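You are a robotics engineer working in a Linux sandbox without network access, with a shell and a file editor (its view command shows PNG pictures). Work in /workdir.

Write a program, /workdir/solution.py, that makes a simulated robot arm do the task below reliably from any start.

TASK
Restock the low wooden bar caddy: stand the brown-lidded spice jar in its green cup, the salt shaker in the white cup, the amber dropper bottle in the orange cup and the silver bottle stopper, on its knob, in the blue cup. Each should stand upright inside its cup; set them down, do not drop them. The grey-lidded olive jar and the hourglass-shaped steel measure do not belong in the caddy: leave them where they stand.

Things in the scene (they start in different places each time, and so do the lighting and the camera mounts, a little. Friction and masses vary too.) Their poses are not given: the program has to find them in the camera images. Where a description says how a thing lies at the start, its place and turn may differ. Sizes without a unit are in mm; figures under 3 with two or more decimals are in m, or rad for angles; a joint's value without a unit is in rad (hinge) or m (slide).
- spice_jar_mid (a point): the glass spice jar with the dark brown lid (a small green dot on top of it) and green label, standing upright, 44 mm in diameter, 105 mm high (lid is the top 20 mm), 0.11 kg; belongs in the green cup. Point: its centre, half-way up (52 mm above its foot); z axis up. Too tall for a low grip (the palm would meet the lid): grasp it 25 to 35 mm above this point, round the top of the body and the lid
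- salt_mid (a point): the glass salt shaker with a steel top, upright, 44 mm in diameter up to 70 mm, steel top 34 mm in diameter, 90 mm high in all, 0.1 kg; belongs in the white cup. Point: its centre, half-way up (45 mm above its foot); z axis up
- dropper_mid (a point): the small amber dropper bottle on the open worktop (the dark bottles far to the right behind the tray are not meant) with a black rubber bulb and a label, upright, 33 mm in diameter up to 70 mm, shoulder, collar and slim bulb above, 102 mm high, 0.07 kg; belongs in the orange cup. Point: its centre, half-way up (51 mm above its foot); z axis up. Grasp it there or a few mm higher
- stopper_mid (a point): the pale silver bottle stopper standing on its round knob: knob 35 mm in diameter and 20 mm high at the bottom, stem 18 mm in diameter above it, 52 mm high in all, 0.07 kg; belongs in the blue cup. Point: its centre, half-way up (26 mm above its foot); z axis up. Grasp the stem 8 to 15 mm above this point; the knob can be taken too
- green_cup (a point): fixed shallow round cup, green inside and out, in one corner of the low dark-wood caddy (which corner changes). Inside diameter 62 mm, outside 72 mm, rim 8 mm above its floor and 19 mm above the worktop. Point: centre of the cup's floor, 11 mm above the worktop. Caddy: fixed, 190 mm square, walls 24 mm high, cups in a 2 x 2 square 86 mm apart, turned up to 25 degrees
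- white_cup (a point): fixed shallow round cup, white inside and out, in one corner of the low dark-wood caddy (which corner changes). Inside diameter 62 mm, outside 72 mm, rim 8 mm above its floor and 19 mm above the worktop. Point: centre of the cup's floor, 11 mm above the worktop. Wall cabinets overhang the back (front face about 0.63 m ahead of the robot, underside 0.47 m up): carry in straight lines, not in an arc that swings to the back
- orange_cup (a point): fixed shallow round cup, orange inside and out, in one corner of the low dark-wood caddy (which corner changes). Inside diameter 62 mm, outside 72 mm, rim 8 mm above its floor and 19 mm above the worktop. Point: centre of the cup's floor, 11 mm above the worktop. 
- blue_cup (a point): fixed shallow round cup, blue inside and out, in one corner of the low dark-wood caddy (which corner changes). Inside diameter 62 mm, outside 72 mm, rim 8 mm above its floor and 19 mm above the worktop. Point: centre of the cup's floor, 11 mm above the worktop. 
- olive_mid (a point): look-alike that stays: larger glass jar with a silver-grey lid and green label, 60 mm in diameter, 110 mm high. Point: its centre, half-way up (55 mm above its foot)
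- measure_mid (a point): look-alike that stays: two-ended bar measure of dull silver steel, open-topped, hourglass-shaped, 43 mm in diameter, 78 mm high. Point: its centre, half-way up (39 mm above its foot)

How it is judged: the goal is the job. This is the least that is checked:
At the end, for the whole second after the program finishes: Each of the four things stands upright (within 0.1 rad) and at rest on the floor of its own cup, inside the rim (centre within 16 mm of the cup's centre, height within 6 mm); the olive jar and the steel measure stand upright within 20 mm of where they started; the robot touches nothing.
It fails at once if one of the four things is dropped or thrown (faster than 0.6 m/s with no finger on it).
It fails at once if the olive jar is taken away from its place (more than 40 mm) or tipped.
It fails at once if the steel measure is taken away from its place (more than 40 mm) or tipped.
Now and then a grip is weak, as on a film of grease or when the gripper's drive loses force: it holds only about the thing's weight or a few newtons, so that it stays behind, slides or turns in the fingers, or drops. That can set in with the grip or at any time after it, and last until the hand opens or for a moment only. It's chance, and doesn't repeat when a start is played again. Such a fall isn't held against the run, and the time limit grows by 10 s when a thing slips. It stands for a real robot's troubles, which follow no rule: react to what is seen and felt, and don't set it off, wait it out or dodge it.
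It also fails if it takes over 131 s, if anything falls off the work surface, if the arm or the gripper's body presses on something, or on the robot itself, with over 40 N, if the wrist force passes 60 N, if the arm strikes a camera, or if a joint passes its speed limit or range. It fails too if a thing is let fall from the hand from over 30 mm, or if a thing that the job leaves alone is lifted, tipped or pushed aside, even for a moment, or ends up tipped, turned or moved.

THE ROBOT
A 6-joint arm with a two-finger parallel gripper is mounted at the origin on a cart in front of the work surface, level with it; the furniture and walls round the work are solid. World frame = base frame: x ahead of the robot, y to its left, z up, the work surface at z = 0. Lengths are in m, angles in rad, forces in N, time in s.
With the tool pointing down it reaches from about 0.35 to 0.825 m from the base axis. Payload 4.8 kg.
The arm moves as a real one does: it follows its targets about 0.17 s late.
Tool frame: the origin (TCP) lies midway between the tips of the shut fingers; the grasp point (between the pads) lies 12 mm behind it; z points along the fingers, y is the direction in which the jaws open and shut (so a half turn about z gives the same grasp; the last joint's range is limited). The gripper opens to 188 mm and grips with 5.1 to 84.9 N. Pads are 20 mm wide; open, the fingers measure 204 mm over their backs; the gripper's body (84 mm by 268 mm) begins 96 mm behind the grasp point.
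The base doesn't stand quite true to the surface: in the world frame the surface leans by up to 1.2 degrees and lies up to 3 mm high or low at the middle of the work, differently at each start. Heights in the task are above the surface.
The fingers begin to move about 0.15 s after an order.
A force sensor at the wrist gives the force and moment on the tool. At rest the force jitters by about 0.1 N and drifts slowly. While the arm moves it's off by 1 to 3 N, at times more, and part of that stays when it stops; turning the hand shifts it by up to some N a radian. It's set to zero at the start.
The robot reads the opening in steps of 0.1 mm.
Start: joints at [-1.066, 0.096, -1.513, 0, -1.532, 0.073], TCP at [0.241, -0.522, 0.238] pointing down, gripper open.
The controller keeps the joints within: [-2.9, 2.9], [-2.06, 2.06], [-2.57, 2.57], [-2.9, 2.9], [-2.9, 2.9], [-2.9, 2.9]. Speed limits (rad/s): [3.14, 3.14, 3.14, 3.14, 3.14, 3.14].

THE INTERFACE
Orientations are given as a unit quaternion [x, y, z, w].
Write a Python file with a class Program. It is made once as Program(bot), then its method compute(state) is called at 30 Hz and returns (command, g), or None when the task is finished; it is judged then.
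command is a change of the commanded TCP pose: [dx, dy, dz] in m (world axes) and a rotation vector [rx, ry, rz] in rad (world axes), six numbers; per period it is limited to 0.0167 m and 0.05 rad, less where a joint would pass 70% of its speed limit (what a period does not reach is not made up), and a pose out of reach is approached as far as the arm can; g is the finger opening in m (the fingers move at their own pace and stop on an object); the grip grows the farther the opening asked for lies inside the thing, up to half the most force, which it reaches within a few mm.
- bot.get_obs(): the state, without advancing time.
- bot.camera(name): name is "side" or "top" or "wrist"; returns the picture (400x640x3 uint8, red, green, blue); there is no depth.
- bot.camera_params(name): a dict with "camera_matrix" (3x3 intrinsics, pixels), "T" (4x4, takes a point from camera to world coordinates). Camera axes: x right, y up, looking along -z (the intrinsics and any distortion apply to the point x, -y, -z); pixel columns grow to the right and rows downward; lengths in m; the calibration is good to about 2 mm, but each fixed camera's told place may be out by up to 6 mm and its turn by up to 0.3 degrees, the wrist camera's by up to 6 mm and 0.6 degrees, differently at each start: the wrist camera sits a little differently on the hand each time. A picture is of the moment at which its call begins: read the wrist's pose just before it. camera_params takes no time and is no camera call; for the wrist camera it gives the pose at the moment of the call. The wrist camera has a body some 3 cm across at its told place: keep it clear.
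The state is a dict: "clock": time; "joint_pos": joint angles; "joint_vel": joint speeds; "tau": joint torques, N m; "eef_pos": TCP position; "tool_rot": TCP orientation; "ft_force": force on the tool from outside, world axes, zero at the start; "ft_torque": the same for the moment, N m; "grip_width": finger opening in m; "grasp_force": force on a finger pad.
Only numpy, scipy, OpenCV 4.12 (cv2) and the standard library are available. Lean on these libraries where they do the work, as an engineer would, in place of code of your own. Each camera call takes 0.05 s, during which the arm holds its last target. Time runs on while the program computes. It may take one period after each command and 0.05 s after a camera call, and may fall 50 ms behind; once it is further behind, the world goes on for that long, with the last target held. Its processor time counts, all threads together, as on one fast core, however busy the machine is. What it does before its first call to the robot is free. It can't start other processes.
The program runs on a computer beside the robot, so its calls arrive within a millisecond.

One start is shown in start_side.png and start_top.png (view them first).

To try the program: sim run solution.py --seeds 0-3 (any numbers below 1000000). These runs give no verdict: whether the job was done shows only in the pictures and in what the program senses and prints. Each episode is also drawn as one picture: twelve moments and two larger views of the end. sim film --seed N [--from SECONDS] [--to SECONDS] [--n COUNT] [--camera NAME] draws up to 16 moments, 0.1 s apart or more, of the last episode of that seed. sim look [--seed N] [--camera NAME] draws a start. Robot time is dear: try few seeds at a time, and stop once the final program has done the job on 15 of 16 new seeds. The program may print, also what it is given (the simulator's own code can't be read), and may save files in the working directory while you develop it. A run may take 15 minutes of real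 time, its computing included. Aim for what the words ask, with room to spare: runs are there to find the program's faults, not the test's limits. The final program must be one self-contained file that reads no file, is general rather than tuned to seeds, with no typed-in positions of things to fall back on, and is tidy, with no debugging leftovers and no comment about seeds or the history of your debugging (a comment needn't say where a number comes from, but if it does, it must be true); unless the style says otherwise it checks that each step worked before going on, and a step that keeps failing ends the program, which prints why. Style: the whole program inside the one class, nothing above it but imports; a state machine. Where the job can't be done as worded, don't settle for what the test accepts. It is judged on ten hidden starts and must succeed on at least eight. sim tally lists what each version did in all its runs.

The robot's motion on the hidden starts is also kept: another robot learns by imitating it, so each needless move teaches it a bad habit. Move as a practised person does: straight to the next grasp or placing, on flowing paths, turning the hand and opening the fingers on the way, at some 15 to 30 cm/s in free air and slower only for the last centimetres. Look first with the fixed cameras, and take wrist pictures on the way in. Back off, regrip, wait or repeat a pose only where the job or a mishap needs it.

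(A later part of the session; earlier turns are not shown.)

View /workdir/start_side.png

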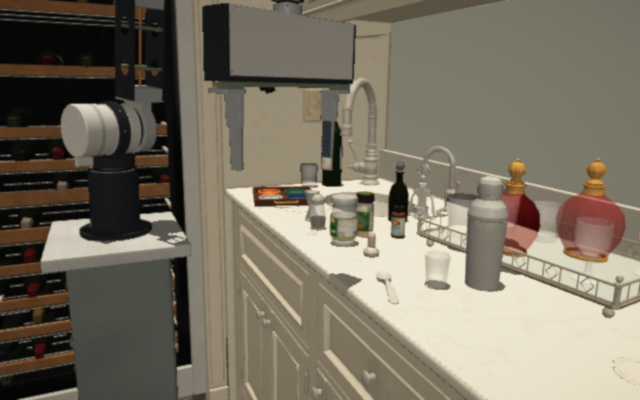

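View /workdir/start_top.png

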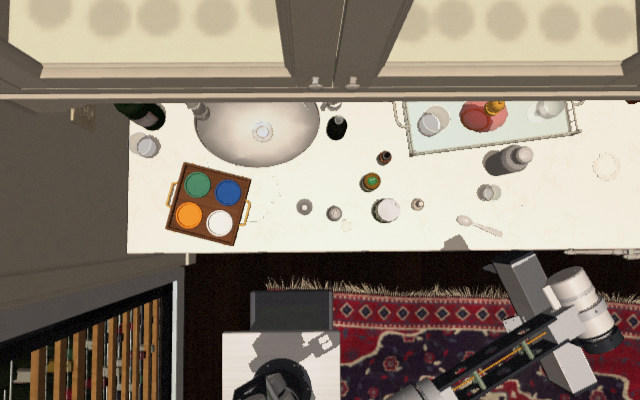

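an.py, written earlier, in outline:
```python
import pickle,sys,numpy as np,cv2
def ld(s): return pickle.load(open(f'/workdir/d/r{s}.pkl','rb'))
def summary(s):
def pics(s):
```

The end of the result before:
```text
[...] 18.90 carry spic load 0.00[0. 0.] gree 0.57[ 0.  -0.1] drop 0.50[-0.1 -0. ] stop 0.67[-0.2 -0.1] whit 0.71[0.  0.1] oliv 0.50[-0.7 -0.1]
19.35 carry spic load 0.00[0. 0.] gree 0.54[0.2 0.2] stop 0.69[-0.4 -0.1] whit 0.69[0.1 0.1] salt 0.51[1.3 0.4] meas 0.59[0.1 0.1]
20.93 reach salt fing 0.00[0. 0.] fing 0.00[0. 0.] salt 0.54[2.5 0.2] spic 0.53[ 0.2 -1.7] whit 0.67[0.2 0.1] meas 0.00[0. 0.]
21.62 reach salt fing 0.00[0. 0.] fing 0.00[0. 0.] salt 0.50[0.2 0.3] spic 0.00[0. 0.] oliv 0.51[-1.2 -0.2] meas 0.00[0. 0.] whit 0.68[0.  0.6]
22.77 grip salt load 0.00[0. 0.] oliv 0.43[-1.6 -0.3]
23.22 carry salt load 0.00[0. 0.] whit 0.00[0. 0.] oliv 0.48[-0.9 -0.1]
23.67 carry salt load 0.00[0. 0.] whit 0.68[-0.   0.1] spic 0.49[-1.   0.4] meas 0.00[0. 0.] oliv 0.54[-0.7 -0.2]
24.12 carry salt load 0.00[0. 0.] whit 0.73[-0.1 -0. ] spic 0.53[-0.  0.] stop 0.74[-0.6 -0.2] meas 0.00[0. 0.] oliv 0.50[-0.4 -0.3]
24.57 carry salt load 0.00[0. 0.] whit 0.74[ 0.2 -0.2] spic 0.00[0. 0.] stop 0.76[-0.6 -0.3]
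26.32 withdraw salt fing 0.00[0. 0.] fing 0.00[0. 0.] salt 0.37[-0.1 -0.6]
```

```bash
cd /workdir; python3 -c "
from an import *
sheet(0,[0,1,2,3,7,9,10,14,15,19,20,24,25,29,31,32,34,35,36,37])"
```

View /workdir/m0.png

View /workdir/pics/film_65_0.png

```text
Traceback (most recent call last):
  File "<string>", line 3, in <module>
    sheet(0,[0,1,2,3,7,9,10,14,15,19,20,24,25,29,31,32,34,35,36,37])
    ~~~~~^^^^^^^^^^^^^^^^^^^^^^^^^^^^^^^^^^^^^^^^^^^^^^^^^^^^^^^^^^^
  File "/workdir/an.py", line 18, in sheet
    p=P[i];im=p['img'][...,::-1].copy()
      ~^^^
IndexError: list index out of range
```

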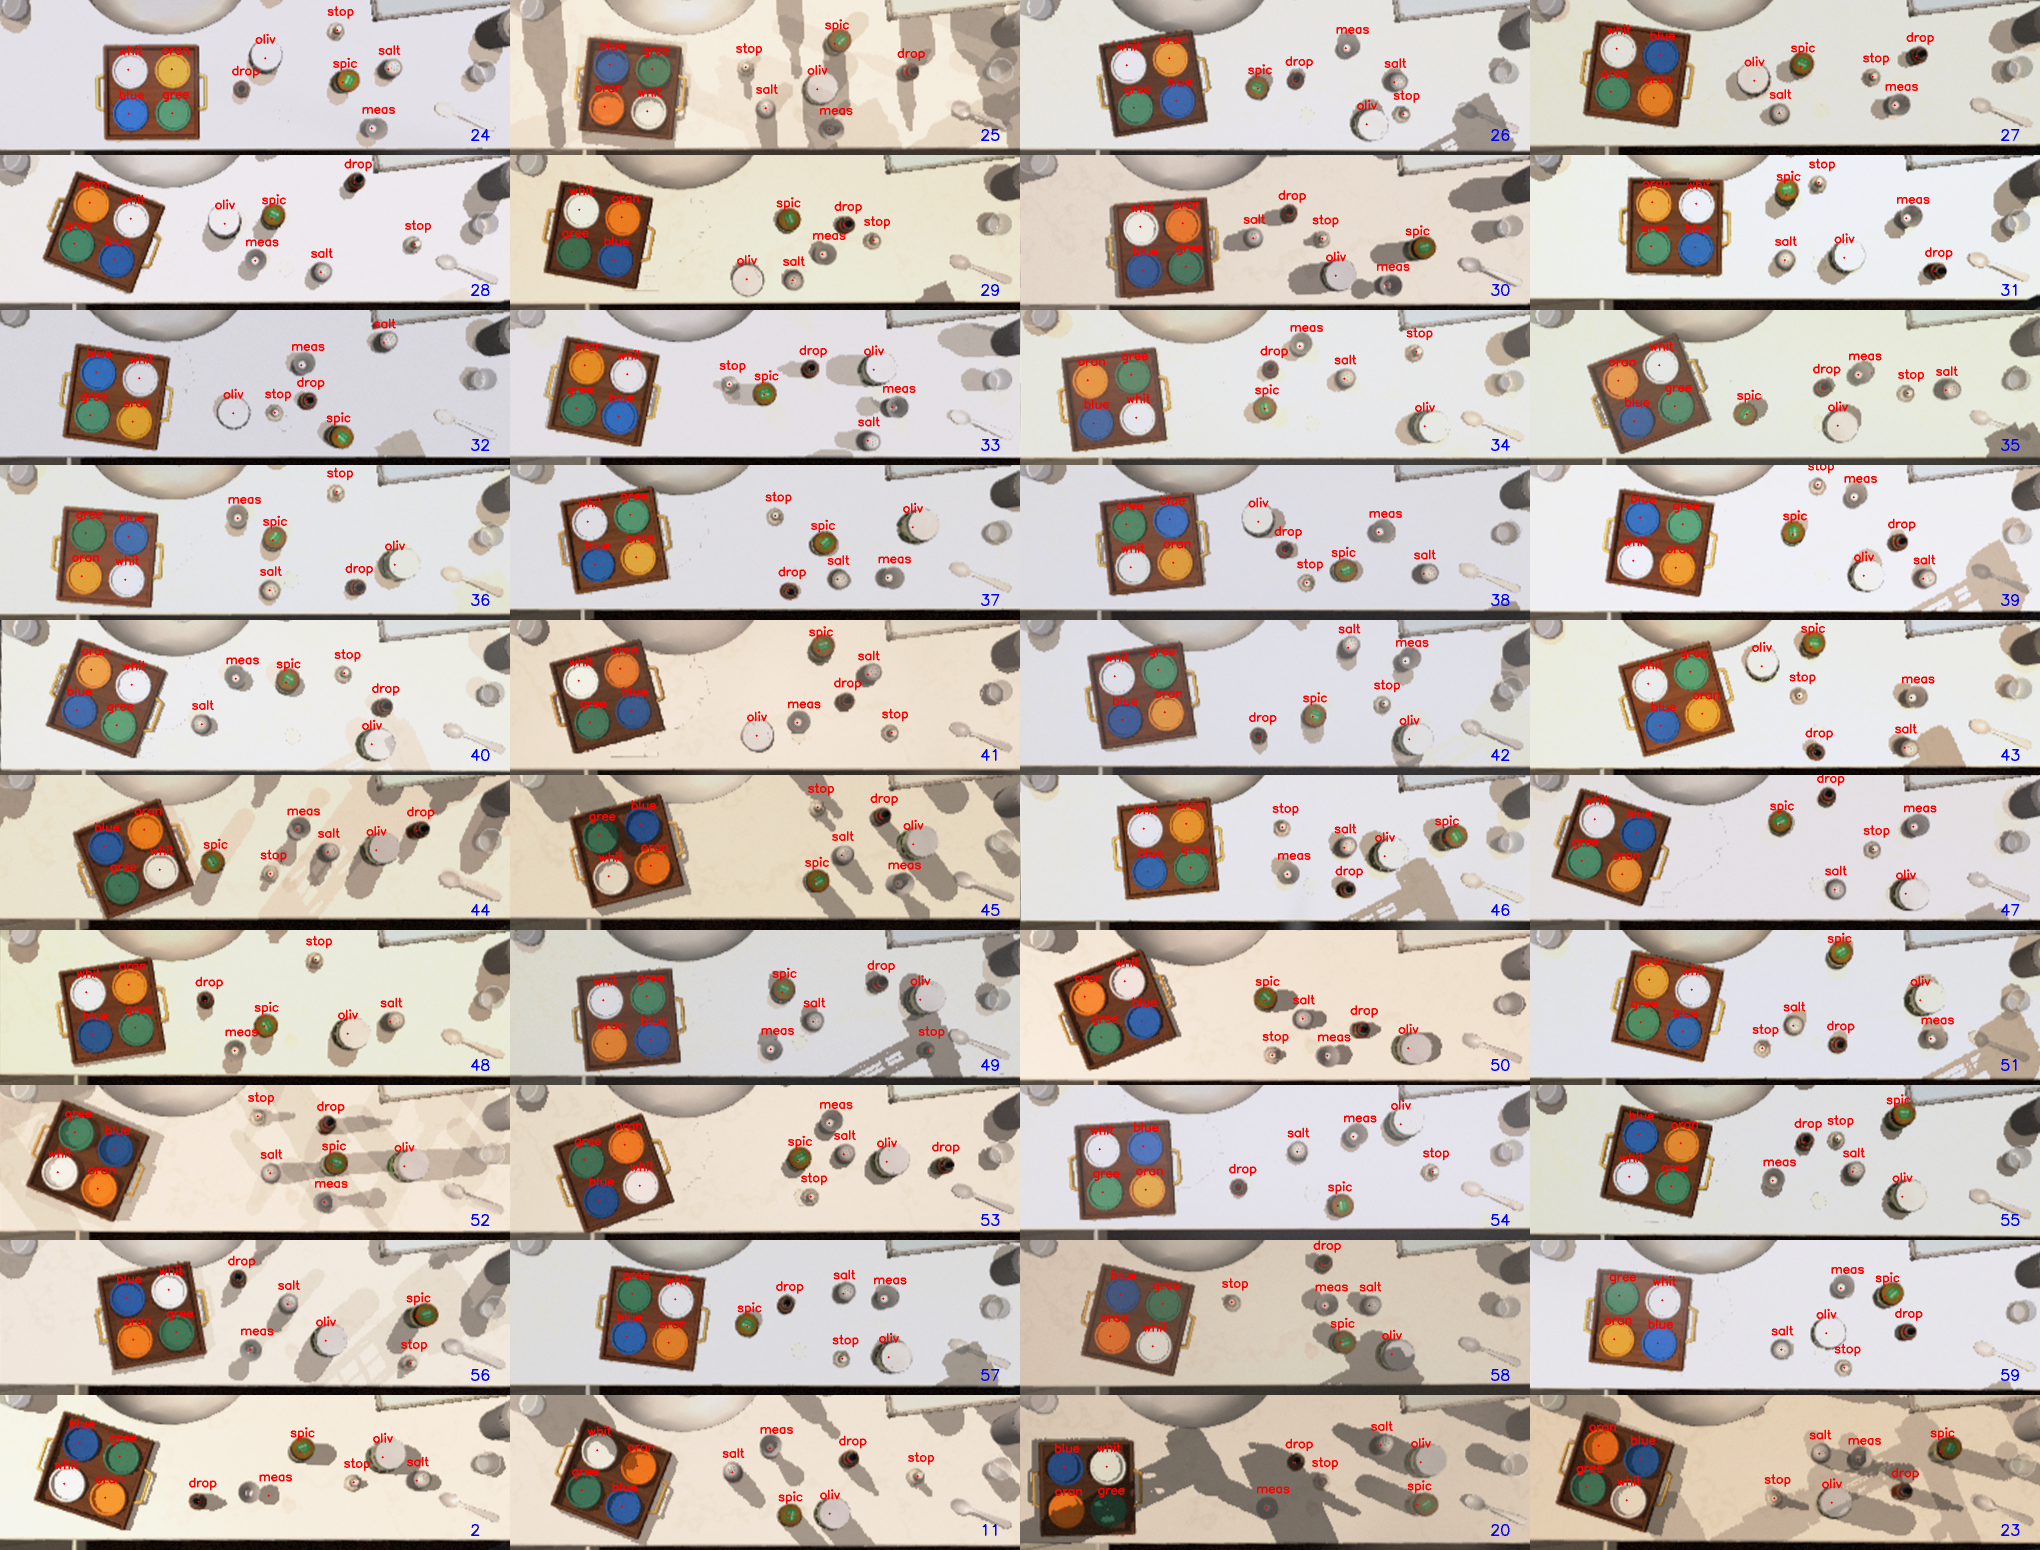

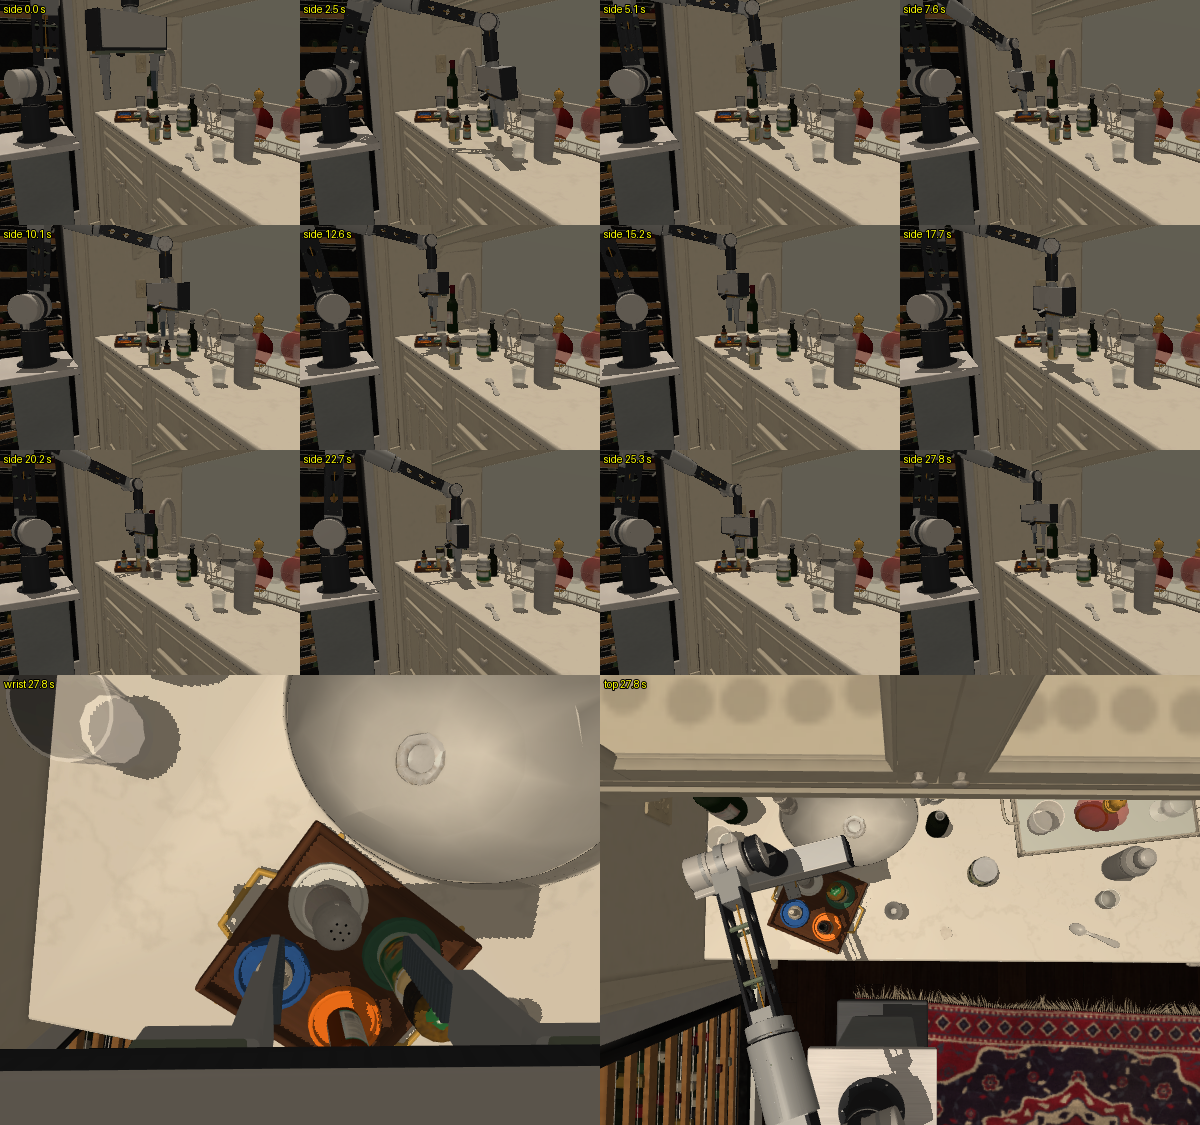

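```bash
cd /workdir; python3 -c "
from an import *
L,P=ld(0);P=[p for p in P if p['view']['name']=='wrist'];o=[]
for i in [1,2,5,10,14,15,17,20,23,24,26,29,30,31,34,36]:
    p=P[i];im=cv2.resize(p['img'][130:340,250:460,::-1],None,fx=2.3,fy=2.3,interpolation=cv2.INTER_CUBIC)
    for n,sc,sh,r,out in p['m']:
        if n in('load','finger'):
            for u in out: cv2.polylines(im,[cv2.convexHull((((u-(250,130))+.5)*2.3*16).astype(np.int32))],True,(0,255,0),1,cv2.LINE_AA,4)
    o.append(im)
cv2.imwrite('m0.png',np.vstack([np.hstack(o[i:i+4]) for i in range(0,16,4)]))
for l in L:
    if 6.5<l['st']['clock']<7.9 or 2.9<l['st']['clock']<3.8: print('%.2f'%l['st']['clock'],l['state'],1000*(l['hand']-l['pose'][:3]),'%.1f'%(1000*l['hand'][2]),l['st']['ft_force'],'%.1f %.1f'%(l['st']['grip_width']*1e3,l['st']['grasp_force']))
print(1000*L[-1]['mean'][:15])
"
```

View /workdir/m0.png

```text
2.92 reach [2.1 2.5 2.8] 42.3 [-0.   0.3 -2.1] 44.0 0.0
2.95 reach [2.1 2.3 2.3] 41.9 [-0.1  0.4 -1.7] 44.0 0.0
2.98 reach [1.9 2.  2. ] 41.5 [-0.4 -0.  -1.6] 44.0 0.0
3.02 reach [1.7 1.7 1.8] 41.3 [-0.8 -0.4 -1.5] 44.0 0.0
3.05 grip [1.4 1.4 1.5] 41.1 [-0.3  0.  -1.6] 44.0 0.0
3.08 grip [1.1 1.1 1.4] 40.9 [ 0.   0.6 -1.7] 44.0 0.0
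3.12 grip [0.8 0.7 1.2] 40.7 [-0.1  0.2 -2. ] 44.0 0.0
3.15 grip [0.5 0.4 1. ] 40.5 [-0.3 -0.  -2.1] 44.0 0.0
3.18 grip [0.2 0.2 0.8] 40.4 [-0.5 -0.2 -2.1] 44.0 0.0
3.22 grip [-0.1 -0.   0.7] 40.2 [-0.5 -0.3 -1.7] 43.1 0.0
3.25 grip [-0.2 -0.1  0.5] 40.1 [-0.3 -0.1 -1.6] 38.8 0.0
3.28 grip [-0.3 -0.2  0.5] 40.0 [-0.4  0.  -1.7] 32.6 0.0
3.32 grip [-0.4 -0.3  0.4] 39.9 [-0.4 -0.2 -1.8] 25.4 0.0
3.35 grip [-0.5 -0.4  0.3] 39.9 [-0.6 -0.2 -1.6] 17.8 0.0
3.38 grip [-0.5 -0.5  0.3] 39.9 [-0.3 -0.5 -2.6] 15.7 42.1
3.42 grip [-0.6 -0.5  0.3] 39.9 [-0.3  0.  -1.8] 15.7 42.1
3.50 carry [-0.7 -0.6  0.3] 39.9 [-0.5  0.3 -1.7] 15.7 42.1
3.53 carry [-0.7 -0.6 -2.9] 39.9 [-0.5  0.3 -1.7] 15.7 42.1
3.57 carry [-0.7 -0.6 -5.8] 39.9 [-0.6  0.2 -1.6] 15.7 42.1
3.60 carry [-0.7 -0.6 -9.8] 39.9 [-0.7  0.3 -1.7] 15.7 42.1
3.63 carry [ -0.7  -0.6 -14.8] 39.9 [-0.7  0.2 -1.8] 15.7 42.1
3.67 carry [ -0.7  -0.6 -20.8] 39.9 [-0.1 -0.2 -1.9] 15.7 42.1
3.70 carry [ -1.2  -0.2 -27.8] 39.9 [ 0.1 -0.8 -1. ] 15.7 42.1
3.73 carry [ -2.5   1.  -35.7] 40.0 [-0.3 -0.4 -4. ] 15.7 42.1
3.77 carry [ -4.    2.3 -43.4] 41.2 [-1.4  0.5 -5.5] 15.7 42.1
6.53 carry [  0.8 -34.3  42.8] 166.4 [-2.3 -0.9 -1.8] 15.7 42.1
6.62 carry [  2.4 -18.7  48.6] 156.8 [-0.6  1.4  1. ] 15.7 42.1
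6.65 carry [  3.1 -13.3  51. ] 150.3 [ 1.4  1.2 -1.5] 15.7 42.1
6.68 carry [ 2.6 -9.2 51.9] 143.2 [ 1.5  1.8 -2.9] 15.7 42.1
6.72 carry [ 1.6 -6.9 52.2] 136.5 [-2.9 -0.8  0.9] 15.7 42.1
6.75 carry [ 1.9 -4.8 50.5] 128.8 [-0.5  0.3 -1.1] 15.7 42.1
6.78 carry [ 1.9 -3.3 47.1] 120.4 [-0.9 -0.  -2.9] 15.7 42.1
6.82 carry [ 1.5 -2.5 42.8] 112.0 [-0.6 -0.2 -3.3] 15.7 42.1
6.85 carry [ 1.3 -2.  38.2] 104.1 [ 0.4  0.1 -2.3] 15.7 42.1
6.88 carry [ 1.1 -1.7 34.2] 96.8 [ 0.1  0.2 -1.8] 15.7 42.1
6.92 carry [ 1.  -1.5 30. ] 90.3 [-2.   0.3 -2.5] 15.7 42.1
6.95 carry [ 0.9 -1.3 25.7] 84.6 [-1.2 -0.1 -2.9] 15.7 42.1
6.98 carry [ 0.9 -1.3 21.6] 79.7 [-0.8  0.2 -2.9] 15.7 42.1
7.02 carry [ 1.  -1.3 17.8] 75.3 [-0.8 -0.2 -2.9] 15.7 42.1
7.05 carry [ 1.  -1.3 14.6] 71.5 [-0.6 -0.6 -2.7] 15.7 42.1
7.08 carry [ 0.8 -1.3 11.9] 68.2 [-0.7  0.1 -2.9] 15.7 42.1
7.12 carry [ 0.6 -1.2  9.9] 65.6 [-1.2  0.6 -2.7] 15.7 42.1
7.15 carry [ 0.5 -1.2  8.4] 63.5 [-0.5  0.5 -2.1] 15.7 42.1
7.18 carry [ 0.4 -1.1  7.4] 61.8 [-0.9  0.4 -2.4] 15.7 42.1
7.22 carry [ 0.3 -0.9  6.6] 60.5 [-0.8  0.6 -2.8] 15.7 42.1
7.25 carry [ 0.3 -0.8  6. ] 59.3 [-0.7  0.3 -3.2] 15.7 42.1
7.28 carry [ 0.1 -0.7  5.6] 58.2 [-0.4  0.  -2.8] 15.7 42.1
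7.32 carry [ 0.2 -0.7  5.7] 57.8 [-2.3 -0.9  1. ] 15.7 42.1
7.35 release [ 0.9 -0.5  0. ] 57.7 [-2.  -0.7  6.9] 15.7 42.3
7.38 release [ 1.4 -0.3 -0. ] 57.7 [-2.6 -1.  10. ] 15.7 42.4
7.42 release [ 1.8 -0.2 -0. ] 57.7 [-2.5 -0.8 11.3] 15.7 42.4
7.45 release [ 1.8 -0.2 -0. ] 57.7 [-2.1 -1.1 10.3] 15.7 42.4
7.48 release [ 1.8 -0.2 -0.1] 57.7 [-2.  -1.1 10.6] 15.7 42.4
7.52 release [ 1.8 -0.2 -0.1] 57.6 [-0.1 -1.8  4. ] 16.6 1.0
7.55 release [ 1.  -0.2 -1.5] 56.3 [ 1.   1.2 -4. ] 21.0 0.0
7.58 reach [-0.1 -1.  -1.7] 56.0 [-1.6 -1.3 -3.7] 27.1 0.0
7.62 reach [ 0.5 -0.8 -2. ] 56.7 [ 0.6  0.3 -0.7] 34.3 0.0
7.65 reach [ 0.7 -0.6 -3.2] 56.6 [ 0.4  0.5 -1.6] 39.2 0.0
7.68 reach [-0.5 -1.1 -6.2] 56.1 [-3.4 -0.3 -1.9] 41.6 0.0
7.72 reach [-0.9 -1.5 -9.6] 56.2 [-1.7 -0.5 -2.1] 42.8 0.0
7.75 reach [ -0.8  -1.4 -13.8] 56.4 [ 0.   0.9 -1.2] 43.4 0.0
7.78 reach [ -1.6  -1.8 -19.4] 56.4 [ 0.3  0.8 -2.6] 43.7 0.0
7.82 reach [ -2.7  -2.3 -25.6] 56.7 [-0.8  0.3 -3.4] 43.9 0.0
7.85 reach [ -3.5  -2.8 -31.6] 58.1 [-0.9 -0.3 -3.3] 43.9 0.0
7.88 reach [ -3.8  -2.5 -37.3] 61.0 [-1.   0.3 -2.8] 44.0 0.0
[ -1.4   3.4  -2.    3.3  -1.1 -14.5  -0.1  -2.   -2.5  -1.8  -0.8   3.2   2.9   6.2  11.3]
```

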